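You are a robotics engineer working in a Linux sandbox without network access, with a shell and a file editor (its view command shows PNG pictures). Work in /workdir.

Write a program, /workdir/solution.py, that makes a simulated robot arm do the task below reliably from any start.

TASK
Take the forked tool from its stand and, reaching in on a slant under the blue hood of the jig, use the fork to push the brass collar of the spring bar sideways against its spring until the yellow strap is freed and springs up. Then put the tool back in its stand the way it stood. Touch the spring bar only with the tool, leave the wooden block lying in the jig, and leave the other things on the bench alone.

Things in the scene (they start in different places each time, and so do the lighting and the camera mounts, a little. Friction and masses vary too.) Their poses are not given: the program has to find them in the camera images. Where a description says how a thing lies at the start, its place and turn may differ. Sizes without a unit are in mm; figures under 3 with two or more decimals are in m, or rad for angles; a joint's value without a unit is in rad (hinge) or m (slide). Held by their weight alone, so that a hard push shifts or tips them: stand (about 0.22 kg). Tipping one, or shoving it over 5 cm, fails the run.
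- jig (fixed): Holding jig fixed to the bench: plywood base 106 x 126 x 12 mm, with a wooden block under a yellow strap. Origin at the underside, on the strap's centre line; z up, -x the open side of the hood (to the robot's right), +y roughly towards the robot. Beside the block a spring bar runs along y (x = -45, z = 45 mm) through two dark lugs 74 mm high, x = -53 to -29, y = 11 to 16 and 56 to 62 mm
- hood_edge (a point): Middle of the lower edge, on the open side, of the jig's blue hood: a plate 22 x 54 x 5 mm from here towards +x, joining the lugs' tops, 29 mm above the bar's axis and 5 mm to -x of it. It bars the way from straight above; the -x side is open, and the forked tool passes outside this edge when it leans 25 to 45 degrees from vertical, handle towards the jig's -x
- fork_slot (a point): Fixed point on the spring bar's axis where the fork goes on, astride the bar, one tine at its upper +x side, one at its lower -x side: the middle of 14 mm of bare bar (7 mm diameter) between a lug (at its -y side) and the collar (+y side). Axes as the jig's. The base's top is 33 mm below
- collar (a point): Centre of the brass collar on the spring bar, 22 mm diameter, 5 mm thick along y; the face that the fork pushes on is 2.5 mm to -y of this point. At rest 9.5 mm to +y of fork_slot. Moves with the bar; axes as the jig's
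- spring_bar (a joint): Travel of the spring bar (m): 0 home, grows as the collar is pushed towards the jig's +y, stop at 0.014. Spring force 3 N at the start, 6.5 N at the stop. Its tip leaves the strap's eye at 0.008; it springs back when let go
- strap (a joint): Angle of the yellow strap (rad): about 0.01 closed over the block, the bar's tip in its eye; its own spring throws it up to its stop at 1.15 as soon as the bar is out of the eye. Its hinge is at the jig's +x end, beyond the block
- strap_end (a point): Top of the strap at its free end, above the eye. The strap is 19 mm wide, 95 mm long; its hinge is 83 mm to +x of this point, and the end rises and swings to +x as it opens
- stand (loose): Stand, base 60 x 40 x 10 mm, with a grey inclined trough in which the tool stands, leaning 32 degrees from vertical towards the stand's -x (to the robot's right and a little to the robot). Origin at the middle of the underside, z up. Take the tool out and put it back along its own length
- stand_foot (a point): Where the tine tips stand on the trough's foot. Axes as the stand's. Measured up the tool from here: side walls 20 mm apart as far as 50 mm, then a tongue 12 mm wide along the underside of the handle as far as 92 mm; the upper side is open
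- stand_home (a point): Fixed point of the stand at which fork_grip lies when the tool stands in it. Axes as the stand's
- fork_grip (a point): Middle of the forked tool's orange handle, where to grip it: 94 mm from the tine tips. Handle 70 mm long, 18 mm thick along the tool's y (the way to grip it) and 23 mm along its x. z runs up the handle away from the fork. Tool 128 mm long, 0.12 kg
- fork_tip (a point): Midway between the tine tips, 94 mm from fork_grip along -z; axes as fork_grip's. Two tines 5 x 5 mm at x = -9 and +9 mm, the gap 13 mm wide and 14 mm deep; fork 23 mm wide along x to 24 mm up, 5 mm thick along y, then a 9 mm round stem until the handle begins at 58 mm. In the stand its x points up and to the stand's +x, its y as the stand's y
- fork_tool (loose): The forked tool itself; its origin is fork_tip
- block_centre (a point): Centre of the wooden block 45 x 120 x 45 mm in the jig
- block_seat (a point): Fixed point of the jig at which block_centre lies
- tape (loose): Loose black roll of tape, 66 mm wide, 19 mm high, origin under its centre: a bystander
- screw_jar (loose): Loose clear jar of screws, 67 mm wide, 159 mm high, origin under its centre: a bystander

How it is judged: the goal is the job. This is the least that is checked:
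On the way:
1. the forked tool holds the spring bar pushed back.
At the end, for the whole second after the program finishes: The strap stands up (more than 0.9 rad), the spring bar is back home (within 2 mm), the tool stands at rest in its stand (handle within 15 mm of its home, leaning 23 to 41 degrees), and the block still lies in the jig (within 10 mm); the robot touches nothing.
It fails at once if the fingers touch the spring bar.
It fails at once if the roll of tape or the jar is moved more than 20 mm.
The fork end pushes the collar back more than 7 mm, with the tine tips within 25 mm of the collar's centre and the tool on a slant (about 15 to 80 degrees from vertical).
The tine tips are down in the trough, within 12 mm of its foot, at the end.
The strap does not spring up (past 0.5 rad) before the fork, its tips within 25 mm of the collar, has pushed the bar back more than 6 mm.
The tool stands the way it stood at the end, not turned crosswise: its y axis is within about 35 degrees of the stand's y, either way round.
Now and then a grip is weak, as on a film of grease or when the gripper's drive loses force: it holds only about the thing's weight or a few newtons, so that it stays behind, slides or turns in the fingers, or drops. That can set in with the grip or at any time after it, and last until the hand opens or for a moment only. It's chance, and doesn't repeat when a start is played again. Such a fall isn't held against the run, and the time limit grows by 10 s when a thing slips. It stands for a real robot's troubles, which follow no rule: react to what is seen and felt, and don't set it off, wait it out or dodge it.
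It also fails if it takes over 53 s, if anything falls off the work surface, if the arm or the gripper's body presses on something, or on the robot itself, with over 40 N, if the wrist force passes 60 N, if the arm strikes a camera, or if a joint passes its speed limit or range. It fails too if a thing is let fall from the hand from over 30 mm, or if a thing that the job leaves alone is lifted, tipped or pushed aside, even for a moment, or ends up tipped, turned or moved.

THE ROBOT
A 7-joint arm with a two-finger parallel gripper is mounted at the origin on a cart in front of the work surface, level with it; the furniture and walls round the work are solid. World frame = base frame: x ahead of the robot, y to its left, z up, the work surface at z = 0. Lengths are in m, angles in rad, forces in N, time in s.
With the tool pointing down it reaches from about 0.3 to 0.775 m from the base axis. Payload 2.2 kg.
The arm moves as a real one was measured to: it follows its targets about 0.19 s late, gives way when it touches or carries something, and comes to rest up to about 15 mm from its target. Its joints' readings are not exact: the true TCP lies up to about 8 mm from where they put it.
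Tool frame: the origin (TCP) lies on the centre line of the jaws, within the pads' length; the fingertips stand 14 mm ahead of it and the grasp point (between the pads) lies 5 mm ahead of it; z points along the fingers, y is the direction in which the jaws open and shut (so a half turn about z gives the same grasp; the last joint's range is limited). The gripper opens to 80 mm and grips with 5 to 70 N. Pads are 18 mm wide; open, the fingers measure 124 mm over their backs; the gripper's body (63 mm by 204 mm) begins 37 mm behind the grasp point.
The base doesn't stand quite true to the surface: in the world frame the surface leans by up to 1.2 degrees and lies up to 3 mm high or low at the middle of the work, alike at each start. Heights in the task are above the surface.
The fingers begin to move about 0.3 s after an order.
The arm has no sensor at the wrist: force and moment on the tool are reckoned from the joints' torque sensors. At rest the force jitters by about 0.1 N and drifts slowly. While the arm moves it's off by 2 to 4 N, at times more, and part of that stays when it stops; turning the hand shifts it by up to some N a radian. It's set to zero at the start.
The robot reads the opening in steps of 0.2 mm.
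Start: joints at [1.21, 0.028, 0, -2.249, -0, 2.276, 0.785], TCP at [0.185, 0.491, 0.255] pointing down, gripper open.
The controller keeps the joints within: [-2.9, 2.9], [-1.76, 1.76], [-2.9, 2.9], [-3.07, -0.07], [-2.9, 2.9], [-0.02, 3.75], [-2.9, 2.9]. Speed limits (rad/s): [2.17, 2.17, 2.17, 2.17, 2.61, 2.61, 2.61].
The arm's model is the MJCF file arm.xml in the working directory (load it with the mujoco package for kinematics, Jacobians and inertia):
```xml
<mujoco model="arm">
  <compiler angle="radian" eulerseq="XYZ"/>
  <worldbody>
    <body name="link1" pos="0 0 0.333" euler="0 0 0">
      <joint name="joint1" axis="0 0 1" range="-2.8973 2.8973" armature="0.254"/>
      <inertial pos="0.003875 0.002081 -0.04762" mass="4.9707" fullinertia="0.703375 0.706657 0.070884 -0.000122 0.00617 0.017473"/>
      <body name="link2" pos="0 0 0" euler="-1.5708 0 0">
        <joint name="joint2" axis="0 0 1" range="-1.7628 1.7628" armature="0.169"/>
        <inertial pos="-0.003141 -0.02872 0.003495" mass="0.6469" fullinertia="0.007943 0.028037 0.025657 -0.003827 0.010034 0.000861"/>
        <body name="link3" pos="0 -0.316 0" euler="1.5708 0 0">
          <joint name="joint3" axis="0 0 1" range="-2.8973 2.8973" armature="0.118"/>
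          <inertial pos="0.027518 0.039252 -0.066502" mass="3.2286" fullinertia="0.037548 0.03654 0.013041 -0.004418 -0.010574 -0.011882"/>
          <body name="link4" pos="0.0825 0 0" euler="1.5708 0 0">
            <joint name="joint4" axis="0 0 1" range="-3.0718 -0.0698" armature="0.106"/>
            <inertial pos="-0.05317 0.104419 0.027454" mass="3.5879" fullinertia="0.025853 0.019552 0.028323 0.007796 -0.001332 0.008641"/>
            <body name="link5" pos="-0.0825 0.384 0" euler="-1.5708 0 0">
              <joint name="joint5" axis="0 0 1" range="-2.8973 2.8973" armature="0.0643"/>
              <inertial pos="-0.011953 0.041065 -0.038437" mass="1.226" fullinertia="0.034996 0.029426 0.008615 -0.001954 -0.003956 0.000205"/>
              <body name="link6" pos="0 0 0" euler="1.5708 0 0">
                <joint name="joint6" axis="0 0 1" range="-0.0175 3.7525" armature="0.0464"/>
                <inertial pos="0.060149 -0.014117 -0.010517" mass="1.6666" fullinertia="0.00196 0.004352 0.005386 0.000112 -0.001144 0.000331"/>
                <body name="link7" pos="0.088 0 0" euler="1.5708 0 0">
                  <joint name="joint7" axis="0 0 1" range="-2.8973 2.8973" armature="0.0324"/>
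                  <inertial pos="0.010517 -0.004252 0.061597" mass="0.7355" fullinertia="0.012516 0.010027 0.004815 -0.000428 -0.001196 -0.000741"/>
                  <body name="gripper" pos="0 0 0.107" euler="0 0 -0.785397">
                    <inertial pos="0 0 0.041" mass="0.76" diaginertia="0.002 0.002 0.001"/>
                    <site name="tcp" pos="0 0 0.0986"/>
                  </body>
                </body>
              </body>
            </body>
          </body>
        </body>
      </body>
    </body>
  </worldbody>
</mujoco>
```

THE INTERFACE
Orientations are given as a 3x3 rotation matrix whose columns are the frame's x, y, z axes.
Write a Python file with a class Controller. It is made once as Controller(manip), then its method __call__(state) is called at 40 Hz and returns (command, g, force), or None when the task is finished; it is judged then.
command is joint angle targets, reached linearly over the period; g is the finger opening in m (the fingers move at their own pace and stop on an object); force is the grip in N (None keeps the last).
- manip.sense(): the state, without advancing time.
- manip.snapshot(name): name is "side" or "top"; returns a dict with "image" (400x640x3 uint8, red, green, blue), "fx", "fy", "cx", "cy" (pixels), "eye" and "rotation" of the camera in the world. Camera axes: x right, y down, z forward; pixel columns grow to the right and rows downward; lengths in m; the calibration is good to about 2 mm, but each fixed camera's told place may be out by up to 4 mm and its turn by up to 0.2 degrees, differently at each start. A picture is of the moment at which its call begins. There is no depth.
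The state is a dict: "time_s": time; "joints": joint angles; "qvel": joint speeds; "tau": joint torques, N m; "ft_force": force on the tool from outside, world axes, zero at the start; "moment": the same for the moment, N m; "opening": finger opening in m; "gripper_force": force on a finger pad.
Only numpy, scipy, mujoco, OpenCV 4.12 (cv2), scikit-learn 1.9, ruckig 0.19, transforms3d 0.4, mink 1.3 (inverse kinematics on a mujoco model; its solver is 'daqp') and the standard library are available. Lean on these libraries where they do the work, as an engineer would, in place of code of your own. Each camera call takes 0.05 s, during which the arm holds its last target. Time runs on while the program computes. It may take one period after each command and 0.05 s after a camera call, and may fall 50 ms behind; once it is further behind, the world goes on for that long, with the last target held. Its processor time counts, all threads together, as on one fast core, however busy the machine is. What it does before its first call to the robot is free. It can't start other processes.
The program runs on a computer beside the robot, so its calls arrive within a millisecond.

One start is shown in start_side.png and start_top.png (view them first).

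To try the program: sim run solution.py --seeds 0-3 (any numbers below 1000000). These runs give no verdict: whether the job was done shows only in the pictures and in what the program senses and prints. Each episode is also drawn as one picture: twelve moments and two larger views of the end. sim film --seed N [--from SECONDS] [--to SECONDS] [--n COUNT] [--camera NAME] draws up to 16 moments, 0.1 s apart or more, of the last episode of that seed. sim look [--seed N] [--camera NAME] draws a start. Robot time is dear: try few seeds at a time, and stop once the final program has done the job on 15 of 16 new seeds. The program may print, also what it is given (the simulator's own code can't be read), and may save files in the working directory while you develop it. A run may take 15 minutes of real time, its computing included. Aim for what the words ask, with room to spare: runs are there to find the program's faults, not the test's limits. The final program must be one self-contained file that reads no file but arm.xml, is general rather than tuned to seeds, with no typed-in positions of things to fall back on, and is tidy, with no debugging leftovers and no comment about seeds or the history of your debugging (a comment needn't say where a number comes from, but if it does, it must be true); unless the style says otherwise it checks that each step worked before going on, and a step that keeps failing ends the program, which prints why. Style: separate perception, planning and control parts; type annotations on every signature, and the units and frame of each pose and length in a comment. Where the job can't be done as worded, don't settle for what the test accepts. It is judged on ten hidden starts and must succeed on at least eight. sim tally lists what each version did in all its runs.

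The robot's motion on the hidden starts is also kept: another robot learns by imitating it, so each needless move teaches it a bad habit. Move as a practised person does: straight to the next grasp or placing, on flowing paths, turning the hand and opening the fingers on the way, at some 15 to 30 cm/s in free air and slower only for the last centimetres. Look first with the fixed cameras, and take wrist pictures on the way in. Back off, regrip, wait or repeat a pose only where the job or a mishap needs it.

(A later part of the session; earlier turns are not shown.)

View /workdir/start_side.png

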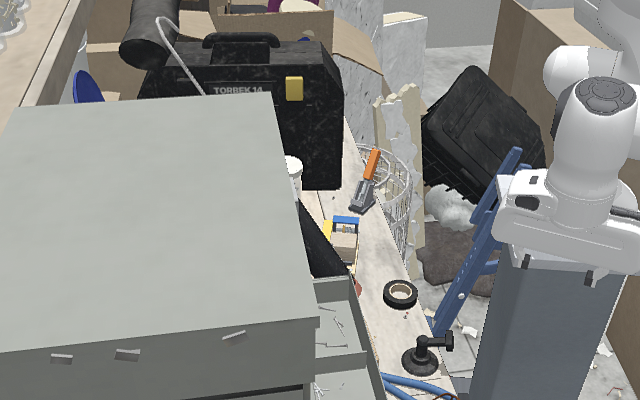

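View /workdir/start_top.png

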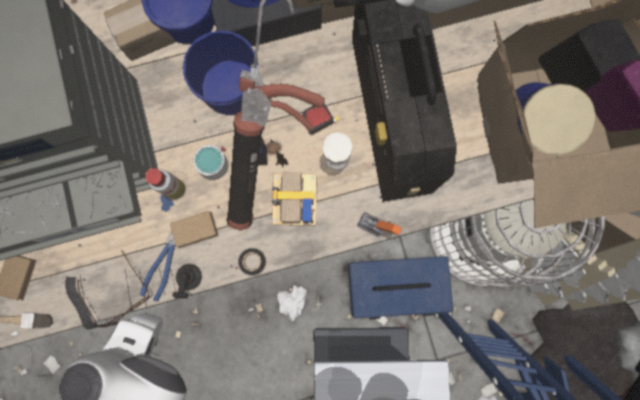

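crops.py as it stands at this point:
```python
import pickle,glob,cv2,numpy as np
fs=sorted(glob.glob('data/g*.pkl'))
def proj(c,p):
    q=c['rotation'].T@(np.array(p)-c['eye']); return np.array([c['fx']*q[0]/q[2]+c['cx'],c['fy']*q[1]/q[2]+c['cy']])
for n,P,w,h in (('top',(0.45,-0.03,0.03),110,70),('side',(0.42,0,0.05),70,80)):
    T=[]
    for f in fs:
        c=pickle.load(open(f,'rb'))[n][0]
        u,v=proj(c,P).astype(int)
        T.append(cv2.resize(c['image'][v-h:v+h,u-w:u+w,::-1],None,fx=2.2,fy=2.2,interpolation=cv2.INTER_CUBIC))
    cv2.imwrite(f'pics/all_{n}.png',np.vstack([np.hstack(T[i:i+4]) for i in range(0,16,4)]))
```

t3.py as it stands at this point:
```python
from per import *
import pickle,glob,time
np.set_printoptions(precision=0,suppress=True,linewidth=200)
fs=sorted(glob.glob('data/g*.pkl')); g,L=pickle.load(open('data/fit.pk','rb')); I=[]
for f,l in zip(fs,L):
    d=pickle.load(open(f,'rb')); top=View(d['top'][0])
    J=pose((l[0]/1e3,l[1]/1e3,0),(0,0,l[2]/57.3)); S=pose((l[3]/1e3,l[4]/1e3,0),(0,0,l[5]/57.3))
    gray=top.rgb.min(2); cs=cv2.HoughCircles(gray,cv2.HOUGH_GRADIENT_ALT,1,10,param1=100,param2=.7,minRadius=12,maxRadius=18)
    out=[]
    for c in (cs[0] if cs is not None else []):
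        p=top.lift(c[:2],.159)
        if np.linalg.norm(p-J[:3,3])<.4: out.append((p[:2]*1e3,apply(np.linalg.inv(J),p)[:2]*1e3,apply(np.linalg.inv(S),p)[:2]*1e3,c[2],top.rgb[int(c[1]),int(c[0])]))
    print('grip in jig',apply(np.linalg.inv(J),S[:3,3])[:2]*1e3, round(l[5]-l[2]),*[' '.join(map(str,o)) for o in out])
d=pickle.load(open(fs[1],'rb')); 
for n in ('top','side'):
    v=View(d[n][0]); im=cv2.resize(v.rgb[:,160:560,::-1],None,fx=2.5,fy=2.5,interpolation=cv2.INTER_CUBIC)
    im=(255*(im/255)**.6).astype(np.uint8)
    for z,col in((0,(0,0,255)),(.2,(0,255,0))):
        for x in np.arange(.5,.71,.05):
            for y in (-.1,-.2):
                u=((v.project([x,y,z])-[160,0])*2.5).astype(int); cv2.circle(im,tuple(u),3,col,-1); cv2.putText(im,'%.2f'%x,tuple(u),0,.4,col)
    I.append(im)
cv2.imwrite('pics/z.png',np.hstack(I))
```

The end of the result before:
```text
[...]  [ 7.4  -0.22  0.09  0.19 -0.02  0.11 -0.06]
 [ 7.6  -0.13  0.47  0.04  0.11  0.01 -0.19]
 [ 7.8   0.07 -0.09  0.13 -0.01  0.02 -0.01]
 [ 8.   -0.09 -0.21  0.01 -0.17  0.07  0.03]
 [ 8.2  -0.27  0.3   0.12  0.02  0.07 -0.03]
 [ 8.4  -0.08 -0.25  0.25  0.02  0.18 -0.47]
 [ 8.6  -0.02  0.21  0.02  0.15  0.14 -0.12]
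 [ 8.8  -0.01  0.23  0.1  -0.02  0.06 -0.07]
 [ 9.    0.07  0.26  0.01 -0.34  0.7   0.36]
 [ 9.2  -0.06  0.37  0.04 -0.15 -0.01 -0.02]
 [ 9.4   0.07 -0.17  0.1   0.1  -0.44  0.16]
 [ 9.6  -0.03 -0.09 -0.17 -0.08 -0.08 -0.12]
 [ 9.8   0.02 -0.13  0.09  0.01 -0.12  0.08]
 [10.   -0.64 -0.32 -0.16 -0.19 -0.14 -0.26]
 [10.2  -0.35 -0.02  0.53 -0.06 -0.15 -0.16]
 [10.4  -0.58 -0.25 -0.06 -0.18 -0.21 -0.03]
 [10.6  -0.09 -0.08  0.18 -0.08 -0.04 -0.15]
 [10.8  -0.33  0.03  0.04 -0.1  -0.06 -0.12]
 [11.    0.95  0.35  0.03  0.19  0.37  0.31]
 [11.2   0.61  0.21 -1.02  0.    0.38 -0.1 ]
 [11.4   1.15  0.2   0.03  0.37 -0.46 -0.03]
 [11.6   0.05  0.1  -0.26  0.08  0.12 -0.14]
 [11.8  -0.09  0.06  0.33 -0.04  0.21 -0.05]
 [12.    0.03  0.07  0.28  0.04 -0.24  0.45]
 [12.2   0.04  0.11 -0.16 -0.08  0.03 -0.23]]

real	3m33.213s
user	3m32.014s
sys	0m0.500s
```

```bash
cd /workdir; cat > solution.py <<'E'
"""Free the strap of the jig with the forked tool, then put the tool back in its stand.

Units are m, rad, N and s. A pose is a 4x4 matrix, in the world frame unless its comment names
another. The tool frame has its origin at the tine tips, z up the handle and x across the tines.

Parts: geometry, perception (pictures to poses), planning (poses to a grasp and waypoints),
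control (waypoints to joint targets) and the task, which strings them together.
"""
from __future__ import annotations

import itertools
from collections import deque
from dataclasses import dataclass
from typing import Any, Callable, Generator, Sequence, TypeVar

import cv2
import mink
import mujoco
import numpy as np
import ruckig

cv2.setNumThreads(1)

Array = np.ndarray
Result = TypeVar("Result")
Steps = Generator[None, None, Result]  # yields once per control period


class TaskFailed(Exception):
    """A step could not be done; the message says why."""


# ======================================== Geometry ========================================

def pose(position: Sequence[float] = (0, 0, 0), turn: Sequence[float] = (0, 0, 0)) -> Array:
    """Pose from a position (m) and a rotation vector (rad), both in the parent frame."""
    result = np.eye(4)
    result[:3, :3] = cv2.Rodrigues(np.array(turn, float))[0]
    result[:3, 3] = position
    return result


def apply(frame: Array, points: Any) -> Array:
    """Points (m) given in `frame`, expressed in that frame's parent."""
    return np.asarray(points) @ frame[:3, :3].T + frame[:3, 3]


def between(start: Array, end: Array) -> Array:
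    """Step from one pose to another: shift (m) and rotation vector (rad) in their parent frame."""
    turn = cv2.Rodrigues(end[:3, :3] @ start[:3, :3].T)[0].ravel()
    return np.r_[end[:3, 3] - start[:3, 3], turn]


def stepped(start: Array, step: Array) -> Array:
    """The pose reached from `start` by a step as `between` gives it."""
    result = pose(turn=step[3:]) @ start
    result[:3, 3] = start[:3, 3] + step[:3]
    return result


@dataclass(frozen=True)
class Box:
    """A box aligned with its owner's frame."""
    low: tuple[float, float, float]  # m, owner's frame
    high: tuple[float, float, float]  # m, owner's frame
    colour: str = ""

    def corners(self) -> Array:
        """The eight corners (m, owner's frame)."""
        return np.array(list(itertools.product(*zip(self.low, self.high))))

    def centre(self) -> Array:
        """The middle (m, owner's frame)."""
        return np.add(self.low, self.high) / 2

    def distance(self, points: Array) -> Array:
        """Signed distance (m) of points (m, owner's frame) from the surface."""
        return signed_distance(abs(points - self.centre()) - np.subtract(self.high, self.low) / 2)


def signed_distance(excess: Array) -> Array:
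    """Distance (m) from a solid, given by how much (m) points exceed each of its bounds."""
    return np.linalg.norm(np.maximum(excess, 0), axis=-1) + np.minimum(excess.max(-1), 0)


# The tool (m, tool frame).
HANDLE = Box((-0.0115, -0.009, 0.058), (0.0115, 0.009, 0.128), "orange")
FORK_HALF_WIDTH = 0.0115
TROUGH = Box((-0.016, -0.014, -0.005), (0.0115, 0.014, 0.050))  # round the standing tool
TONGUE = Box((-0.016, -0.006, 0.050), (-0.0115, 0.006, 0.092))  # under the standing tool
STAND_LEAN = np.radians(32)  # of the standing tool, from vertical
FOOT_HEIGHT = 0.0173  # m, tine tips of the standing tool above the bench

# The jig (m, jig frame).
HOOD = Box((-0.050, 0.0095, 0.074), (-0.028, 0.0635, 0.079), "blue")
STRAP = Box((-0.054, -0.0095, 0.0585), (0.0435, 0.0095, 0.0625), "yellow")
JIG_BULK = Box((-0.056, -0.063, 0.0), (0.053, 0.063, 0.079))
STRAP_HINGE = (0.038, 0.0, 0.060)
STRAP_OPEN = 1.15  # rad
FORK_SLOT = (-0.045, 0.023, 0.045)
HOOD_EDGE = (-0.050, 0.023, 0.074)  # lower edge on the open side, abreast of the slot

JAR_RADIUS, JAR_HEIGHT = 0.0335, 0.159  # m
CASE_HEIGHT = 0.33  # m, allowed for any tall dark thing, such as the tool case


# ======================================= Perception =======================================

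HSV_RANGES = {"orange": ((4, 100, 70), (17, 255, 255)),
              "blue": ((100, 80, 60), (120, 255, 255)),
              "yellow": ((19, 110, 90), (42, 255, 255))}
CHROMA = np.array([[1, -1, 0], [1, 1, -2]]).T / np.sqrt([2, 6])  # RGB to two axes blind to grey
EDGE_NOISE = 0.5  # px, of one outline point
BENCH_WINDOW = ((0.30, 0.85), (-0.35, 0.45))  # m, world x and y searched for obstacles


class View:
    """A picture with its pinhole camera."""

    def __init__(self, shot: dict[str, Any], shift: Sequence[float] = (0, 0)) -> None:
        """`shift` (px) corrects the camera's told aim."""
        self.rgb = shot["image"]
        self.hsv = cv2.cvtColor(self.rgb, cv2.COLOR_RGB2HSV)
        self.eye = np.array(shot["eye"])  # m, world
        self.rotation = np.array(shot["rotation"])
        self.focal = np.array([shot["fx"], shot["fy"]])  # px
        self.centre = np.array([shot["cx"], shot["cy"]]) + shift  # px

    def project(self, points: Array) -> Array:
        """Pixels of points (m, world)."""
        local = (points - self.eye) @ self.rotation
        return local[..., :2] / local[..., 2:] * self.focal + self.centre

    def lift(self, pixels: Array, point: Sequence[float],
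             normal: Sequence[float] = (0, 0, 1)) -> Array:
        """Points (m, world) at which the pixels' rays meet the plane through `point` (m, world)."""
        rays = np.insert((pixels - self.centre) / self.focal, 2, 1.0, axis=-1) @ self.rotation.T
        return self.eye + rays * (np.dot(point - self.eye, normal) / (rays @ normal))[..., None]

    def sample(self, pixels: Array) -> Array:
        """RGB values at a two-dimensional array of pixel positions."""
        return cv2.remap(self.rgb, pixels.astype(np.float32), None, cv2.INTER_LINEAR)

    def share(self, points: Array, colour: str) -> float:
        """Share of the points (m, world) that show this colour."""
        return float(has_colour(self.sample(self.project(points)[None]), colour).mean())

    def blobs(self, colour: str, least: int, most: int) -> list[Array]:
        """Pixel lists of the patches of this colour whose area (px) lies within the bounds."""
        _, labels, stats, _ = cv2.connectedComponentsWithStats(
            cv2.inRange(self.hsv, *HSV_RANGES[colour]))
        return [np.argwhere(labels[y:y + h, x:x + w] == label)[:, ::-1] + (x, y)
                for label, (x, y, w, h, area) in enumerate(stats) if label and least <= area <= most]


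def has_colour(rgb: Array, colour: str) -> Array:
    """Mask of the pixels that have this colour."""
    return cv2.inRange(cv2.cvtColor(rgb, cv2.COLOR_RGB2HSV), *HSV_RANGES[colour]) > 0


def principal_axis(points: Array) -> tuple[Array, Array, Array]:
    """Centre (m), long direction, and length and width (m) of a patch of points in a plane."""
    spread, axes = np.linalg.eigh(np.cov(points.T))
    return points.mean(0), axes[:, 1], np.sqrt(12 * np.maximum(spread[::-1], 0))


@dataclass
class Outline:
    """Measured points on the silhouette of a box."""
    points: Array  # m, owner's frame
    normals: Array  # outward, in the picture
    pixels: Array  # px, where each point was seen

    def misfit(self, view: View, owner: Array) -> Array:
        """How far (px) outside the seen edge each point lies if the owner has this pose."""
        return ((view.project(apply(owner, self.points)) - self.pixels) * self.normals).sum(1)


def measure_outline(view: View, owner: Array, box: Box, reach: float,
                    below: float = np.inf) -> Outline:
    """Find the box's colour edge within `reach` (px) of where the owner's pose puts it.

    Only points under the height `below` (m, owner's frame) are used.
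    """
    corners = box.corners()
    seen = view.project(apply(owner, corners))
    hull = cv2.convexHull(seen.astype(np.float32), returnPoints=False).ravel()
    points, normals = [], []
    for a, b in zip(hull, np.roll(hull, -1)):
        along = seen[b] - seen[a]
        length = np.linalg.norm(along)
        if length >= 3:
            shares = np.linspace(1.2 / length, 1 - 1.2 / length, int(length - 1))[:, None]
            normal = np.array([along[1], -along[0]]) / length
            normal *= np.sign(normal @ (seen[a] - seen.mean(0)))
            points.append(corners[a] + shares * (corners[b] - corners[a]))
            normals.append(np.tile(normal, (len(shares), 1)))
    points, normals = np.vstack(points), np.vstack(normals)

    # The edge lies where the colour is halfway between the box's and the background's.
    pixels = view.project(apply(owner, points))
    offsets = np.arange(-reach, reach + 0.01, 0.5)
    profiles = view.sample(pixels[:, None] + offsets[:, None] * normals[:, None])
    chroma = profiles @ CHROMA
    outside = chroma[:, -2:].mean(1, keepdims=True)
    contrast = chroma[:, :2].mean(1, keepdims=True) - outside
    power = (contrast ** 2).sum(2)
    cover = ((chroma - outside) * contrast).sum(2) / (power + 1e-6)
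    edge = np.trapezoid(np.clip(cover, -0.2, 1.2), offsets, axis=1) - reach
    coloured = has_colour(profiles, box.colour)
    good = coloured[:, 1] & ~coloured[:, -1] & (power[:, 0] > 20 ** 2) & (points[:, 2] < below)
    return Outline(points[good], normals[good], (pixels + edge[:, None] * normals)[good])


def fit_step(misfit: Callable[[Array], Array], values: Array, prior: Array, spread: Array,
             tolerance: float) -> Array:
    """Robust Gauss-Newton update of `values`; misfits well over `tolerance` (px) count little."""
    residual = misfit(values)
    slopes = np.array([misfit(values + step) - residual for step in np.diag(spread * 1e-3)]).T * 1e3
    weighted = slopes.T / (EDGE_NOISE ** 2 * (1 + (residual / tolerance) ** 2))
    return values - spread * np.linalg.solve(weighted @ slopes + np.eye(len(values)),
                                             weighted @ residual + (values - prior) / spread)


def standing_tool(x: float, y: float, yaw: float) -> Array:
    """Pose (bench frame) of the standing tool whose handle's middle is over x, y (m)."""
    height = FOOT_HEIGHT + HANDLE.centre()[2] * np.cos(STAND_LEAN)
    return pose((x, y, height), (0, 0, yaw)) @ pose(turn=(0, -STAND_LEAN, 0)) @ pose(-HANDLE.centre())


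def spot_jig(top: View) -> Array:
    """Rough x, y (m, world) and yaw of the jig: the blue and yellow patches that fit it best."""
    hoods = [principal_axis(top.lift(blob, HOOD.high)[:, :2]) for blob in top.blobs("blue", 100, 450)]
    straps = [principal_axis(top.lift(blob, STRAP.high)[:, :2])
              for blob in top.blobs("yellow", 150, 900)]
    best_error, best = 0.05, None  # m
    for (hood, _, hood_size), (strap, axis, strap_size) in itertools.product(hoods, straps):
        axis = axis * np.sign(axis @ (strap - hood))
        yaw = np.arctan2(axis[1], axis[0])
        jig = pose(turn=(0, 0, yaw))
        jig[:2, 3] = hood - apply(jig, HOOD.centre())[:2]
        error = (np.linalg.norm(apply(jig, STRAP.centre())[:2] - strap)
                 + abs(hood_size - (0.054, 0.022)).sum() + abs(strap_size[0] - 0.095))
        if error < best_error:
            best_error, best = error, np.r_[jig[:2, 3], yaw]
    if best is None:
        raise TaskFailed("the jig is not to be seen")
    return best


def spot_tool(top: View, side: View) -> Array:
    """Rough x, y (m, world) and yaw of the standing tool's handle, seen by both cameras."""
    middle = apply(standing_tool(0, 0, 0), HANDLE.centre())
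    side_spots = [blob.mean(0) for blob in side.blobs("orange", 120, 700)]
    best_error, best = 0.05, None  # m
    for blob, spot in itertools.product(top.blobs("orange", 110, 450), side_spots):
        centre, axis, size = principal_axis(top.lift(blob, middle)[:, :2])
        off_side = np.linalg.norm(side.lift(spot, middle)[:2] - centre)
        error = off_side / 2 + abs(size - (0.055, 0.020)).sum()
        if error < best_error:
            axis = axis * np.sign(axis[1])  # the tool leans to the robot's right
            best_error, best = error, np.r_[centre, np.arctan2(axis[1], axis[0])]
    if best is None:
        raise TaskFailed("the tool is not to be seen in its stand")
    return best


def find_jar(top: View) -> Array | None:
    """Centre x, y (m, world) of the jar: the whitest disc of its lid's size, if there is one."""
    radius = JAR_RADIUS * top.focal[0] / (top.eye[2] - JAR_HEIGHT)  # px
    circles = cv2.HoughCircles(top.rgb[..., 2].copy(), cv2.HOUGH_GRADIENT_ALT, 1, 10, param1=60,
                               param2=0.6, minRadius=int(radius - 4), maxRadius=int(radius + 3))
    best_white, best = 120.0, None
    for circle in circles[0] if circles is not None else ():
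        centre = top.lift(circle[:2], (0, 0, JAR_HEIGHT))[:2]
        colour = top.sample(circle[:2] + np.mgrid[-8:9:2, -8:9:2].T).mean((0, 1))
        white = colour.min() - np.ptp(colour)
        if white > best_white and all(a < c < b for c, (a, b) in zip(centre, BENCH_WINDOW)):
            best_white, best = white, centre
    return best


def find_cases(top: View) -> list[tuple[Array, Box]]:
    """Tall dark things, as poses and boxes: bench cells that look dark all the way up."""
    cell = 0.003  # m
    grid = np.stack(np.meshgrid(*(np.arange(*span, cell) for span in BENCH_WINDOW), [0.0],
                                indexing="ij"), -1)[:, :, 0]
    layers = [top.sample(top.project(grid + (0, 0, height)))[..., 0] for height in (0, 0.07, 0.14)]
    dark, light = np.percentile(layers[0], [8, 75])
    filled = (np.max(layers, axis=0) < dark + 0.35 * (light - dark)).astype(np.uint8)
    filled = cv2.morphologyEx(filled, cv2.MORPH_CLOSE, np.ones((3, 3)))
    filled = cv2.morphologyEx(filled, cv2.MORPH_OPEN, np.ones((13, 13)))
    count, labels, stats, _ = cv2.connectedComponentsWithStats(filled)
    cases = []
    for label in range(1, count):
        if stats[label, cv2.CC_STAT_AREA] * cell ** 2 > 0.01:
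            centre, size, angle = cv2.minAreaRect(grid[labels == label][:, :2].astype(np.float32))
            x, y = np.array(size) / 2 + cell
            cases.append((pose((*centre, 0), (0, 0, np.radians(angle))),
                          Box((-x, -y, -0.1), (x, y, CASE_HEIGHT))))
    return cases


@dataclass
class Scene:
    """What the first pictures show."""
    jig: Array  # pose of the jig
    home: Array  # pose of the tool in its stand
    jar: Array | None  # m, world x and y
    cases: list[tuple[Array, Box]]  # pose and extent of each tall thing
    shifts: dict[str, Array]  # px, correction of each camera's aim


def survey(top: View, side: View) -> Scene:
    """Fit the jig, the tool, the bench's lie and the cameras' aim to both pictures at once."""
    views = (top, side)
    sights = [(0, 0, HOOD), (0, 0, STRAP), (0, 1, HANDLE), (1, 0, HOOD), (1, 1, HANDLE)]  # view, owner
    jig, tool = spot_jig(top), spot_tool(top, side)
    middle = np.r_[(jig[:2] + tool[:2]) / 2, 0]  # m, world
    # Jig x, y, yaw; handle x, y, yaw, sideways lean; bench height and two slopes; two shifts (px)
    # of each picture; and how much (px) smaller than its box each sighted part looks.
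    prior = np.r_[jig, tool, np.zeros(8), 0.0, 0.0, 0.5, 0.6, 0.4]
    spread = np.r_[0.02, 0.02, 0.2, 0.02, 0.02, 0.3, 0.008, 0.002, 0.008, 0.008, [1.4] * 4, [0.25] * 5]

    def owners(values: Array) -> tuple[Array, Array]:
        bench = pose(middle + (0, 0, values[7]), (values[8], values[9], 0)) @ pose(-middle)
        return (bench @ pose((values[0], values[1], 0), (0, 0, values[2])),
                bench @ standing_tool(*values[3:6]) @ pose(turn=(values[6], 0, 0)))

    def aim(values: Array) -> None:
        top.centre, side.centre = told + values[10:14].reshape(2, 2)

    def misfit(values: Array) -> Array:
        aim(values)
        poses = owners(values)
        return np.concatenate([outline.misfit(views[view], poses[owner]) - shrink for
                               (view, owner, _), outline, shrink in zip(sights, outlines, values[14:])])

    told = np.array([top.centre, side.centre])
    values = prior.copy()
    values[12:14] = min((blob.mean(0) - side.project(apply(owners(prior)[1], HANDLE.centre()))
                         for blob in side.blobs("orange", 120, 700)), key=np.linalg.norm)
    for reach in (3.5, 3.5, 3.5, 2.5, 2.5, 2.5):
        aim(values)
        poses = owners(values)
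        outlines = [measure_outline(views[view], poses[owner], box, reach)
                    for view, owner, box in sights]
        values = fit_step(misfit, values, prior, spread, 1.5 if reach > 3 else 0.5)
    matched = int((abs(misfit(values)) < 1).sum())
    if matched < 200:
        raise TaskFailed(f"the jig and the tool match the pictures at only {matched} outline points")
    return Scene(*owners(values), find_jar(top), find_cases(top),
                 {"top": values[10:12], "side": values[12:14]})


def locate_tool(side: View, expected: Array, play: Sequence[float]) -> Array | None:
    """Pose of the tool from the lower half of its handle, or None if that isn't near `expected`.

    `play` is how far the handle is thought to be off, along (m) and about (rad) the tool's axes.
    """
    pivot = pose(HANDLE.centre())
    lower_half = HANDLE.centre()[2]  # m, tool frame; the fingers hide the rest

    def tool(values: Array) -> Array:
        return expected @ pivot @ pose(values[:3], values[3:6]) @ np.linalg.inv(pivot)

    # Start from the orange patch, laid in the tool's y-z plane.
    patches = [apply(np.linalg.inv(expected @ pivot), side.lift(blob, expected[:3, 3], expected[:3, 0]))
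               [:, 1:] for blob in side.blobs("orange", 80, 700)]
    patch = min(patches, key=lambda points: np.linalg.norm(points.mean(0)), default=None)
    if patch is None or np.linalg.norm(patch.mean(0)) > 0.07:
        return None
    centre, axis, _ = principal_axis(patch)
    axis = axis * np.sign(axis[1])
    heights = (patch - centre) @ axis
    bottom = np.percentile(heights, 2)
    middle = patch[heights < bottom + 0.025].mean(0) + 0.023 * axis
    values = np.r_[0, middle, np.arctan2(-axis[0], axis[1]), 0, 0, 0.4]

    prior, spread = np.r_[np.zeros(6), 0.4], np.r_[play, 0.2]
    for reach in (3.5, 3.5, 2.5, 2.5):
        outline = measure_outline(side, tool(values), HANDLE, reach, lower_half)
        values = fit_step(lambda v: outline.misfit(side, tool(v)) - v[6], values, prior, spread,
                          1.5 if reach > 3 else 0.7)
    matched = (abs(outline.misfit(side, tool(values)) - values[6]) < 1).sum()
    return tool(values) if matched >= 22 else None


def strap_is_up(top: View, jig: Array) -> bool:
    """Whether yellow shows where the raised strap stands, and none over the block."""
    line = np.linspace((-0.085, 0, 0), (-0.020, 0, 0), 14)  # m, along the strap from its hinge
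    raised = apply(jig @ pose(STRAP_HINGE, (0, STRAP_OPEN, 0)), line)
    closed = apply(jig @ pose(STRAP_HINGE), np.linspace((-0.066, 0, 0), (-0.054, 0, 0), 6))
    return top.share(raised, "yellow") > 0.5 and top.share(closed, "yellow") < 0.2


# ======================================== Planning ========================================

FORK_LEAN = np.radians(34)  # at the jig: the fork's side just clears the hood on its way to the bar
GRIP_HEIGHT = 0.109  # m up the tool: the lower finger stays above the stand's tongue
GRIP_LIFT = 0.005  # m along the tool's x: closing lifts the tool rather than pressing on the stand
GRASP_POINT = 0.005  # m ahead of the TCP

# Offsets of the tool (m), in the frame of the standing tool.
ABOVE_HANDLE = pose((0, 0, 0.085))
OUT_OF_STAND = pose((0.004, 0, 0.080))
SET_DOWN = pose((0.003, 0, 0.001))
HAND_CLEAR = pose((0, 0, 0.055))
# Offsets of the tool (m), in the frame of the leaning tool with its tips on the bar's axis.
BEFORE_JIG = pose((-0.012, 0.004, 0.052))
UNDER_HOOD = pose((-0.008, 0.004, 0.014))
PAST_HOOD = pose((0.014, 0.004, 0.014))
LINED_UP = pose((-0.0007, 0, 0.011))
ASTRIDE = pose((-0.0005, 0, -0.006))
PUSHED = pose((-0.0005, 0.016, -0.006))


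def slot_frame(jig: Array) -> Array:
    """Pose of the leaning tool with its tips on the bar's axis, midway between lug and collar."""
    return jig @ pose(FORK_SLOT, (0, -FORK_LEAN, 0))


def grasp(roll: float) -> Array:
    """Pose of the TCP in the tool frame; the hand is tilted by `roll` towards the tool's +y.

    The jaws close along the tool's x. That keeps the gripper's long side in the plane in which
    the tool leans; across that plane it would mostly run into the tool case or the jar.
    """
    height = GRIP_HEIGHT + 0.006 * abs(np.sin(roll))  # m; a tilted pad's corner reaches lower
    return (pose((0, 0, height), (-roll, 0, 0)) @ pose(turn=(0, 0, -np.pi / 2))
            @ pose((0, 0, GRASP_POINT), (np.pi, 0, 0)))


def hand_points() -> Array:
    """Points (m, TCP frame) on the gripper's body, which tapers to its ends, and on the wrist."""
    body = [(side * np.interp(abs(y), (0.035, 0.102), (0.0315, 0.021)), y, z)
            for side in (-1, 0, 1) for y in np.linspace(-0.102, 0.102, 15) for z in (-0.032, -0.062, -0.09)]
    wrist = [(0.05 * np.cos(angle), 0.05 * np.sin(angle), z)
             for angle in np.linspace(0, 2 * np.pi, 10, endpoint=False) for z in (-0.12, -0.16, -0.20)]
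    bracket = [(x, 0.09, z) for x in (-0.03, 0.03) for z in (-0.11, -0.14)]
    return np.array(body + wrist + bracket)


HAND_POINTS = hand_points()


def clearance(scene: Scene, hands: Sequence[Array]) -> float:
    """Least distance (m) of the hand, at these TCP poses, from the things on the bench."""
    points = np.vstack([apply(hand, HAND_POINTS) for hand in hands])
    solids = scene.cases + [(scene.jig, JIG_BULK), (scene.home, TROUGH), (scene.home, TONGUE)]
    gaps = [box.distance(apply(np.linalg.inv(frame), points)).min() for frame, box in solids]
    if scene.jar is not None:
        radial = np.linalg.norm(points[:, :2] - scene.jar, axis=1)
        gaps.append(signed_distance(np.c_[radial - JAR_RADIUS, points[:, 2] - JAR_HEIGHT]).min())
    return min(*gaps, points[:, 2].min())


def plan_grasp(scene: Scene, kinematics: Kinematics, joints: Array) -> Array:
    """The grasp (TCP in the tool frame) that leaves the hand most room and is within reach."""
    slot = slot_frame(scene.jig)
    route = [scene.home @ ABOVE_HANDLE, scene.home, scene.home @ OUT_OF_STAND,
             slot @ BEFORE_JIG, slot @ UNDER_HOOD, slot @ ASTRIDE, slot @ PUSHED]
    start = kinematics.tcp(joints)
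    options = []
    for roll in np.radians(np.arange(-25, 26, 5)):
        hands = [start] + [tool @ grasp(roll) for tool in route]
        swept = [stepped(a, share * between(a, b))
                 for a, b in zip(hands, hands[1:]) for share in (0.4, 0.7, 0.85, 1)]
        room = clearance(scene, swept)
        options.append((min(room, 0.025) - 0.015 * abs(roll), room, roll, hands))
    for _, room, roll, hands in sorted(options, key=lambda option: -option[0]):
        if room > -0.003 and kinematics.can_follow(hands, joints):
            return grasp(roll)
    raise TaskFailed("no grasp keeps the hand clear of the things on the bench")


# ======================================== Control =========================================

PERIOD = 0.025  # s


class Kinematics:
    """The arm's model."""

    def __init__(self) -> None:
        self.model = mujoco.MjModel.from_xml_path("arm.xml")
        self.data = mujoco.MjData(self.model)
        self.configuration = mink.Configuration(self.model)
        self.reach = mink.FrameTask("tcp", "site", position_cost=1.0, orientation_cost=0.3)
        self.elbow_up = mink.PostureTask(self.model, cost=np.eye(7)[2] * 3e-3)
        self.elbow_up.set_target(np.zeros(7))
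        self.limits = [mink.ConfigurationLimit(self.model, min_distance_from_limits=0.08)]

    def tcp(self, joints: Array) -> Array:
        """Pose of the TCP at these joint angles."""
        self.data.qpos[:] = joints
        mujoco.mj_kinematics(self.model, self.data)
        result = pose(self.data.site_xpos[0])
        result[:3, :3] = self.data.site_xmat[0].reshape(3, 3)
        return result

    def solve(self, hand: Array, joints: Array) -> Array:
        """Joint angles near `joints` that put the TCP at the nearby pose `hand`."""
        self.configuration.update(joints)
        self.reach.set_target(mink.SE3.from_matrix(hand))
        for _ in range(2):
            self.configuration.integrate_inplace(mink.solve_ik(
                self.configuration, [self.reach, self.elbow_up], 1.0, "daqp", damping=1e-4,
                limits=self.limits), 1.0)
        return self.configuration.q

    def can_follow(self, hands: Sequence[Array], joints: Array) -> bool:
        """Whether the arm, starting at `joints`, gets through these TCP poses without a flip."""
        for start, end in zip(hands, hands[1:]):
            step = between(start, end)
            for share in np.linspace(0, 1, 2 + int(np.linalg.norm(step[:3]) / 0.06))[1:]:
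                joints = self.solve(stepped(start, share * step), joints)
            if (np.linalg.norm(between(self.tcp(joints), end)[:3]) > 0.002
                    or abs(joints[4]) > 2.0 or joints[5] > 3.1):
                return False
        return True

    def dynamics(self, joints: Array, acceleration: Array) -> tuple[Array, Array]:
        """The TCP's Jacobian (world axes) and the torques (N m) that this acceleration takes."""
        self.data.qpos[:] = joints
        mujoco.mj_forward(self.model, self.data)
        jacobian, torque = np.zeros((6, 7)), np.zeros(7)
        mujoco.mj_jacSite(self.model, self.data, jacobian[:3], jacobian[3:], 0)
        mujoco.mj_mulM(self.model, self.data, torque, acceleration)
        return jacobian, torque


class Tracker:
    """Joint targets that make the soft, late and sticky arm follow a reference closely."""

    # The arm's response, fitted to recorded motion: springs and dampers at the joints
    # (N m/rad, N m s/rad) and at the TCP (N/m, N m/rad; N s/m, N m s/rad), and friction (N m).
    JOINT_SPRING = np.diag([44.0, 33.0, 35.0, 32.0, 63.0, 33.0, 17.5])
    JOINT_DAMPER = np.diag([5.7, 6.3, 7.1, 6.7, 6.5, 2.7, 2.1])
    TCP_SPRING = np.diag([380.0] * 3 + [20.0] * 3)
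    TCP_DAMPER = np.diag([34.0] * 3 + [2.5] * 3)
    FRICTION = np.array([0.82, 0.83, 0.56, 0.73, 1.4, 1.1, 0.47])
    LAG = 5  # periods by which the arm trails the newest reference

    def __init__(self, kinematics: Kinematics, joints: Array) -> None:
        self.kinematics = kinematics
        self.references = deque([joints] * (self.LAG + 1), maxlen=self.LAG + 1)  # rad, oldest first
        self.integral = np.zeros(7)  # rad
        self.error = np.zeros(7)  # rad

    def command(self, joints: Array) -> Array:
        """Joint targets (rad) for the next period, given the measured angles."""
        before, now, after = (self.references[i] for i in (-3, -2, -1))
        speed = (after - before) / (2 * PERIOD)
        jacobian, torque = self.kinematics.dynamics(now, (after - 2 * now + before) / PERIOD ** 2)
        error = np.clip(self.references[0] - joints, -0.05, 0.05)
        damper = self.JOINT_DAMPER + jacobian.T @ self.TCP_DAMPER @ jacobian
        spring = self.JOINT_SPRING + jacobian.T @ self.TCP_SPRING @ jacobian
        torque += damper @ (speed + 0.3 * (error - self.error) / PERIOD)
        torque += 0.9 * self.FRICTION * np.tanh((speed + 2.0 * error) / 0.005)
        self.error = error
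        self.integral = np.clip(self.integral + 2.5 * PERIOD * error, -0.06, 0.06)
        target = now + error + self.integral + np.linalg.solve(spring, torque)
        return np.clip(target, *self.kinematics.model.jnt_range.T)


class Stroke:
    """One straight, jerk-limited step of the hand. Strokes that overlap in time add up to a curve."""

    def __init__(self, step: Array, speed: float, start_time: float) -> None:
        """`step` as `between` gives it; `speed` in m/s."""
        self.step, self.start_time = step, start_time
        self.length = max(np.linalg.norm(step[:3]), 0.2 * np.linalg.norm(step[3:]), 1e-5)  # m
        limits = ruckig.InputParameter(1)
        limits.current_position, limits.target_position = [0.0], [self.length]
        limits.max_velocity = [speed]
        limits.max_acceleration = [0.15 + 2 * speed]
        limits.max_jerk = [1.5 + 8 * speed]
        self.profile = ruckig.Trajectory(1)
        ruckig.Ruckig(1).calculate(limits, self.profile)
        self.end_time = start_time + self.profile.duration

    def done(self, time: float) -> Array:
        """The part of the step made by this time."""
        elapsed = min(max(time - self.start_time, 0.0), self.profile.duration)
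        return self.step * self.profile.at_time(elapsed)[0][0] / self.length


class Arm:
    """The arm and its gripper, moved by strokes in Cartesian space."""

    def __init__(self, kinematics: Kinematics, state: dict[str, Any]) -> None:
        self.kinematics = kinematics
        self.state = state
        self.time = state["time_s"]
        self.tracker = Tracker(kinematics, np.array(state["joints"]))
        self.origin = self.hand()  # TCP pose from which the strokes under way set out
        self.goal = self.origin  # TCP pose at which they end
        self.strokes: list[Stroke] = []
        self.forces = deque([np.array(state["ft_force"])], maxlen=8)  # N, world, oldest first
        self.opening = 0.08  # m, ordered

    def hand(self) -> Array:
        """Pose of the TCP by the joints' readings."""
        return self.kinematics.tcp(self.state["joints"])

    def force(self, periods: int = 3) -> Array:
        """Outside force on the hand (N, world), averaged over the last periods."""
        return np.mean(list(self.forces)[-periods:], axis=0)

    def reference(self) -> Array:
        """TCP pose that the strokes have got to."""
        while self.strokes and self.strokes[0].end_time <= self.time:
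            self.origin = stepped(self.origin, self.strokes.pop(0).step)
        hand = self.origin
        for stroke in self.strokes:
            hand = stepped(hand, stroke.done(self.time))
        return hand

    def update(self, state: dict[str, Any]) -> None:
        """Take in the newest state, catching up on periods that passed without a command."""
        self.state = state
        self.forces.append(np.array(state["ft_force"]))
        missed = round((state["time_s"] - self.time) / PERIOD)
        for _ in range(min(missed, Tracker.LAG)):
            self.advance()
        if missed > Tracker.LAG:
            for stroke in self.strokes:
                stroke.start_time += state["time_s"] - self.time
                stroke.end_time += state["time_s"] - self.time
            self.time = state["time_s"]

    def advance(self) -> None:
        """Move the reference on by one period."""
        self.time += PERIOD
        references = self.tracker.references
        references.append(self.kinematics.solve(self.reference(), references[-1]))

    def command(self) -> Array:
        """Joint targets (rad) for the next period."""
        self.advance()
        return self.tracker.command(self.state["joints"])

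    def head_for(self, hand: Array, speed: float) -> None:
        """Begin a stroke to this TCP pose at `speed` (m/s), on top of those under way."""
        self.strokes.append(Stroke(between(self.goal, hand), speed, self.time))
        self.goal = hand

    def halt(self) -> None:
        """Stop where the reference is."""
        self.origin = self.goal = self.reference()
        self.strokes = []

    def time_left(self) -> float:
        """Time (s) until the last stroke ends."""
        return max((stroke.end_time for stroke in self.strokes), default=self.time) - self.time

    def wait(self, duration: float) -> Steps[None]:
        """Let this time (s) pass."""
        end = self.time + duration
        while self.time < end - 1e-6:
            yield

    def move(self, hand: Array, speed: float, early: float = 0.0, limit: float = 15.0,
             against: Array | None = None) -> Steps[bool]:
        """Move the TCP to `hand` at `speed` (m/s); return `early` (s) before the stroke ends.

        A negative `early` lets the arm settle. If the force changes by over `limit` (N), along the
        world direction `against` if one is given, the arm stops and the result is False.
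        """
        self.head_for(hand, speed)
        end, unloaded = self.time + self.time_left() - early, self.force(8)
        while self.time < end:
            yield
            change = self.force() - unloaded
            if (np.linalg.norm(change) if against is None else change @ against) > limit:
                self.halt()
                return False
        return True


# ========================================== Task ==========================================

FAST, BRISK, SLOW, FEEL = 0.30, 0.15, 0.04, 0.018  # m/s
SETTLED = -0.2  # s; as `early`, waits until the arm has caught up with its reference
OPEN, GRIP_FORCE = 0.068, 70.0  # m, N
ATTEMPTS = 3

# How far the handle may be from where it is expected: along (m) and about (rad) the tool's axes.
PLAY_GRIPPED = (0.005, 0.003, 0.004, 0.03, 0.004, 0.01)
PLAY_TOUCHED = (0.0005, 0.004, 0.004, 0.03, 0.004, 0.01)


class Task:
    """The job, step by step."""

    def __init__(self, manip: Any, arm: Arm) -> None:
        self.manip, self.arm = manip, arm
        self.scene = survey(View(manip.snapshot("top")), View(manip.snapshot("side")))
        self.slot = slot_frame(self.scene.jig)
        self.grasp = plan_grasp(self.scene, arm.kinematics, np.array(arm.state["joints"]))
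        self.held = self.grasp  # TCP in the tool frame, as last measured
        self.strap_free = False

    def view(self, camera: str) -> View:
        """A new picture, with the camera's aim corrected."""
        return View(self.manip.snapshot(camera), self.scene.shifts[camera])

    def tool(self) -> Array:
        """Pose of the held tool."""
        return self.arm.hand() @ np.linalg.inv(self.held)

    def carry(self, tool: Array, speed: float, early: float = 0.0, limit: float = 15.0,
              against: Array | None = None) -> Steps[bool]:
        """`Arm.move`, with the pose given for the held tool."""
        return (yield from self.arm.move(tool @ self.held, speed, early, limit, against))

    def check_tool(self, play: Sequence[float]) -> None:
        """Measure anew how the tool sits in the hand."""
        hand = self.kinematics_now()
        expected = hand @ np.linalg.inv(self.held)
        seen = locate_tool(self.view("side"), expected, play)
        if seen is None:
            raise TaskFailed("the tool is not in the hand")
        self.held = np.linalg.inv(seen) @ hand

    def kinematics_now(self) -> Array:
        return self.arm.kinematics.tcp(self.manip.sense()["joints"])

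    def pick(self) -> Steps[None]:
        arm, home = self.arm, self.scene.home
        grip = home @ pose((GRIP_LIFT, 0, 0)) @ self.grasp
        arm.opening = OPEN
        if not (yield from arm.move(home @ ABOVE_HANDLE @ self.grasp, FAST, 0.45, 20)):
            raise TaskFailed("bump")
        if not (yield from arm.move(grip, BRISK, 0.15, 8)):
            raise TaskFailed("bump handle")
        arm.opening = 0.0
        yield from arm.wait(0.7)
        end = arm.time + 0.8
        while arm.time < end and arm.state["gripper_force"] < 0.8 * GRIP_FORCE:
            yield
        self.held = self.grasp
        yield from arm.wait(0.1)

    def work(self) -> Steps[None]:
        arm, slot = self.arm, self.slot
        yield from self.carry(self.scene.home @ OUT_OF_STAND, BRISK, 0.25)
        yield from self.carry(slot @ BEFORE_JIG, FAST, 0.05)
        self.check_tool(PLAY_GRIPPED)
        yield from self.carry(slot @ UNDER_HOOD, 0.08, SETTLED, 6)
        if (yield from self.carry(slot @ PAST_HOOD, FEEL, 0, 3.0, -slot[:3, 0])):
            raise TaskFailed("no hood")
        offset = apply(np.linalg.inv(self.tool()), apply(self.scene.jig, HOOD_EDGE))[0] - FORK_HALF_WIDTH
        self.held = pose((-offset, 0, 0)) @ self.held
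        self.check_tool(PLAY_TOUCHED)
        yield from self.carry(slot @ LINED_UP, SLOW, 0.05)
        if not (yield from self.carry(slot @ ASTRIDE, SLOW, -0.1, 5, slot[:3, 2])):
            raise TaskFailed("blocked")
        yield from self.carry(slot @ PUSHED, 0.025, -0.4, 12)
        self.strap_free = strap_is_up(self.view("top"), self.scene.jig)
        self.view("side")
        print("strap", self.strap_free)
        yield from self.carry(slot @ ASTRIDE, SLOW, 0.0)
        self.check_tool(PLAY_TOUCHED)
        yield from self.carry(slot @ LINED_UP, 0.08, 0.1)
        yield from self.carry(slot @ BEFORE_JIG, BRISK, 0.2)

    def put_back(self) -> Steps[None]:
        arm, home = self.arm, self.scene.home
        yield from self.carry(home @ OUT_OF_STAND, FAST, 0.05)
        self.check_tool(PLAY_TOUCHED)
        yield from self.carry(home @ SET_DOWN, 0.1, 0, 5)
        arm.opening = OPEN
        yield from arm.wait(0.65)
        yield from self.carry(home @ HAND_CLEAR, BRISK, SETTLED)
        seen = locate_tool(self.view("side"), home, PLAY_TOUCHED)

    def run(self) -> Steps[None]:
        yield
        yield from self.pick()
        yield from self.work()
        yield from self.put_back()


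class Controller:
    """Runs the task, one control period per call."""

    def __init__(self, manip: Any) -> None:
        self.manip = manip
        self.kinematics = Kinematics()
        self.arm: Arm | None = None
        self.steps: Steps[None] | None = None

    def __call__(self, state: dict[str, Any]) -> tuple[Array, float, float] | None:
        try:
            if self.arm is None:
                self.arm = Arm(self.kinematics, state)
                self.steps = Task(self.manip, self.arm).run()
            self.arm.update(state)
            next(self.steps)
        except StopIteration:
            return None
        except TaskFailed as failure:
            print(f"Stopped: {failure}.")
            return None
        return self.arm.command(), self.arm.opening, GRIP_FORCE
E
cat > devtail.py <<'E'

import pickle as _pk, time as _t
np.set_printoptions(precision=1,suppress=True,linewidth=200)
def _d(a,b):
    s=between(np.eye(4),np.linalg.inv(a)@b); return np.r_[s[:3]*1e3,s[3:]*57.3]
_LOG=dict(log=[],shots=[],ev=[]); _S={}
def _p(*a): print('%.2f'%_S['t'],*a)
class _M:
    def __init__(s,m): s.m=m
    def sense(s): return s.m.sense()
    def snapshot(s,n):
        st=s.m.sense(); r=s.m.snapshot(n); _LOG['shots'].append((n,st,r)); return r
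_loc=locate_tool
def locate_tool(v,e,play,*a):
    r=_loc(v,e,play,*a); _LOG['ev'].append((len(_LOG['shots'])-1,e,r,play)); _p('look',len(_LOG['shots'])-1,None if r is None else _d(e,r)); return r
_pg=plan_grasp
def plan_grasp(sc,*a):
    _LOG['scene']=vars(sc); g=_pg(sc,*a); _S['tag']='%d_%d'%(sc.jig[0,3]*1e3,sc.jig[1,3]*1e3)
    _p(_S['tag'],'home',sc.home[:3,3]*1e3,'roll',round(np.degrees(np.arcsin(-g[1,2])))); return g
_ti=Task.__init__
def _init(s,*a): _ti(s,*a); _S['task']=s
Task.__init__=_init
_mv=Arm.move
def _move(s,*a,**k):
    r=yield from _mv(s,*a,**k)
    if not r: _p('contact',s.force())
    return r
Arm.move=_move
_C=Controller
class Controller(_C):
    def __init__(s,m): _C.__init__(s,_M(m))
    def __call__(s,st):
        _S['t']=st['time_s']; r=_C.__call__(s,st); t=_S.get('task')
        if t: _LOG['log'].append(dict(st,ref=s.arm.tracker.references[0],cmd=None if r is None else r[0],held=t.held,g=s.arm.opening))
        if r is None or len(_LOG['log'])%200==0:
            if r is None and t: _p('end held',_d(np.linalg.inv(t.grasp),np.linalg.inv(t.held))); s.manip.snapshot('top'); s.manip.snapshot('side')
            if r is None or DUMP: _pk.dump(_LOG,open('data/r_%s.pkl'%_S.get('tag'),'wb'))
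        return r
DUMP=False
E
cat > t6.py <<'E'
from solution import *
import pickle,glob,time
np.set_printoptions(precision=1,suppress=True,linewidth=200)
fs=sorted(glob.glob('data/g*.pkl')); g,L=pickle.load(open('data/fit.pk','rb')); k=Kinematics(); q0=np.array([1.21,.028,0,-2.249,0,2.276,.785])
for f,l in zip(fs,L):
    d=pickle.load(open(f,'rb')); t=time.time(); sc=survey(View(d['top'][0]),View(d['side'][0])); t1=time.time()
    try: G=plan_grasp(sc,k,q0)
    except TaskFailed as e: print(e); G=grasp(0)
    t2=time.time(); s=slot_frame(sc.jig)
    yaw=lambda T:np.degrees(np.arctan2(-T[0,1],T[1,1]))
    c=[clearance(sc,[T@G])*1e3 for T in (sc.home@ABOVE_HANDLE,sc.home,sc.home@OUT_OF_STAND,s@BEFORE_JIG,s@UNDER_HOOD,s@ASTRIDE,s@PUSHED)]
    r=locate_tool(View(d['side'][1],sc.shifts['side']),sc.home@pose((0,.004,.006),(.05,0,0)),(.0005,.01,.01,.1,.004,.01))
    print(np.r_[sc.jig[:2,3]*1e3,yaw(sc.jig),apply(sc.home,(0,0,.094))[:2]*1e3,yaw(sc.home)]-l[:6],sc.jar*1e3,len(sc.cases),'roll %.0f'%np.degrees(np.arcsin(-G[1,2])),np.array(c),'%.2f %.2f %.3f'%(t1-t,t2-t1,time.time()-t2),between(np.eye(4),np.linalg.inv(sc.home)@r)[1:4]*[1e3,1e3,57],strap_is_up(View(d['top'][0],sc.shifts['top']),sc.jig))
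E
python t6.py
```

```text
no grasp keeps the hand clear of the things on the bench
[-0.2 -1.2 -0.1 -1.4 -1.   1. ] [657.5  81.1] 2 roll 0 [-22.2   1.2 -19.1   7.6   6.8   5.5  20. ] 0.38 0.11 0.019 [-0.2 -0.3  0. ] False
no grasp keeps the hand clear of the things on the bench
[-2.9  0.6 -0.1 -3.6  0.8  0.3] [651.6 159.4] 2 roll 0 [  2.4  -0.8   3.2 -20.4 -17.3 -13.6 -29.5] 0.27 0.10 0.012 [-0.1 -0.4 -0. ] False
no grasp keeps the hand clear of the things on the bench
[-3.6 -3.6  0.  -4.2 -2.1  1.1] [610.1 184.1] 2 roll 0 [ -0.6 -12.5   1.2 -44.6 -43.2 -40.7 -49.4] 0.28 0.11 0.015 [-0.3 -0.3 -0.1] False
no grasp keeps the hand clear of the things on the bench
[-0.8  0.2  0.1 -2.1 -0.1  1. ] [646.  114.1] 2 roll 0 [-23.1 -11.8 -21.   -8.6  -8.1   0.9 -14.4] 0.27 0.11 0.016 [ 0.1 -0.3  0.1] False
no grasp keeps the hand clear of the things on the bench
[-0.7 -0.6 -0.  -1.8 -0.1 -1.6] [647.3  95.2] 2 roll 0 [-44.6 -44.3 -43.8   0.9   0.1  -2.7   5.6] 0.24 0.10 0.017 [-0.9 -0.1 -0.6] False
no grasp keeps the hand clear of the things on the bench
[ 1.1  2.5 -0.1 -0.2  2.3 -2.6] [597.2 164.4] 2 roll 0 [-15.   -9.3 -13.2 -45.3 -43.7 -37.7 -47.6] 0.23 0.10 0.012 [-0.3 -0.4  0. ] False
no grasp keeps the hand clear of the things on the bench
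[-4.1 -1.5  0.2 -4.7 -0.8  0.8] [642.4 132.3] 2 roll 0 [ 11.   -3.3   7.6 -45.6 -44.7 -43.2 -47.6] 0.19 0.09 0.014 [-0.4 -0.3 -0.2] False
no grasp keeps the hand clear of the things on the bench
[-0.5 -0.5  0.  -1.8 -0.1  0.7] [570.4  78.2] 2 roll 0 [-36.  -34.9 -33.7   6.4  13.6  -1.8   4.8] 0.28 0.10 0.016 [-0.5 -0.1 -0.3] False
no grasp keeps the hand clear of the things on the bench
[-1.5  1.  -0.1 -2.5  1.5 -0.2] [646.3 133.3] 2 roll 0 [-26.4 -33.8 -28.4 -23.8 -23.4 -20.6 -31.9] 0.25 0.10 0.011 [-0.5 -0.5 -0.2] False
no grasp keeps the hand clear of the things on the bench
[-0.8 -0.1 -0.1 -2.  -0.2 -0. ] [603.2 226.3] 2 roll 0 [-29.4 -40.7 -32.1  -7.1  -1.4   6.6  -3.8] 0.23 0.11 0.013 [-1.6 -0.4 -1.1] False
no grasp keeps the hand clear of the things on the bench
[-0.6 -0.1 -0.1 -1.8 -0.1  1.3] [650.8 114. ] 2 roll 0 [-15.5   8.1 -12.4   9.7  10.7   5.5  18.7] 0.25 0.11 0.017 [-0.6 -0.6 -0.3] False
no grasp keeps the hand clear of the things on the bench
[-0.3  0.9 -0.1 -1.4  0.6  1.6] [653.1 194.2] 2 roll 0 [-26.6 -38.9 -29.6 -45.9 -46.3 -45.6 -45.5] 0.26 0.10 0.013 [-0.9 -0.5 -0.5] False
no grasp keeps the hand clear of the things on the bench
[-3.2  0.   0.2 -4.1  0.4  0.2] [635.2 103.7] 2 roll 0 [-10.7  -9.3 -10.9 -26.6 -22.5 -13.  -28. ] 0.25 0.12 0.019 [ 1.1 -0.2  0.8] False
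no grasp keeps the hand clear of the things on the bench
[-1.2  0.3 -0.1 -2.2  0.3  1. ] [622.5 175. ] 2 roll 0 [-20.6 -13.7 -18.7 -49.3 -49.5 -46.7 -48. ] 0.24 0.10 0.016 [-0.6 -0.4 -0.4] False
no grasp keeps the hand clear of the things on the bench
[-0.7  1.1 -0.1 -1.9  0.9  0.9] [649.9 106.8] 2 roll 0 [12.   4.7 10.3 20.9 22.3 21.2 13.5] 0.26 0.13 0.018 [ 0.  -0.4  0.2] False
no grasp keeps the hand clear of the things on the bench
[-0.7 -0.4  0.  -1.8 -0.1 -1. ] [666.5 109.6] 2 roll 0 [-11.  -10.5 -11.6 -14.8  -3.8   8.5  -5.3] 0.27 0.12 0.016 [-0.3 -0.1 -0.1] False
```

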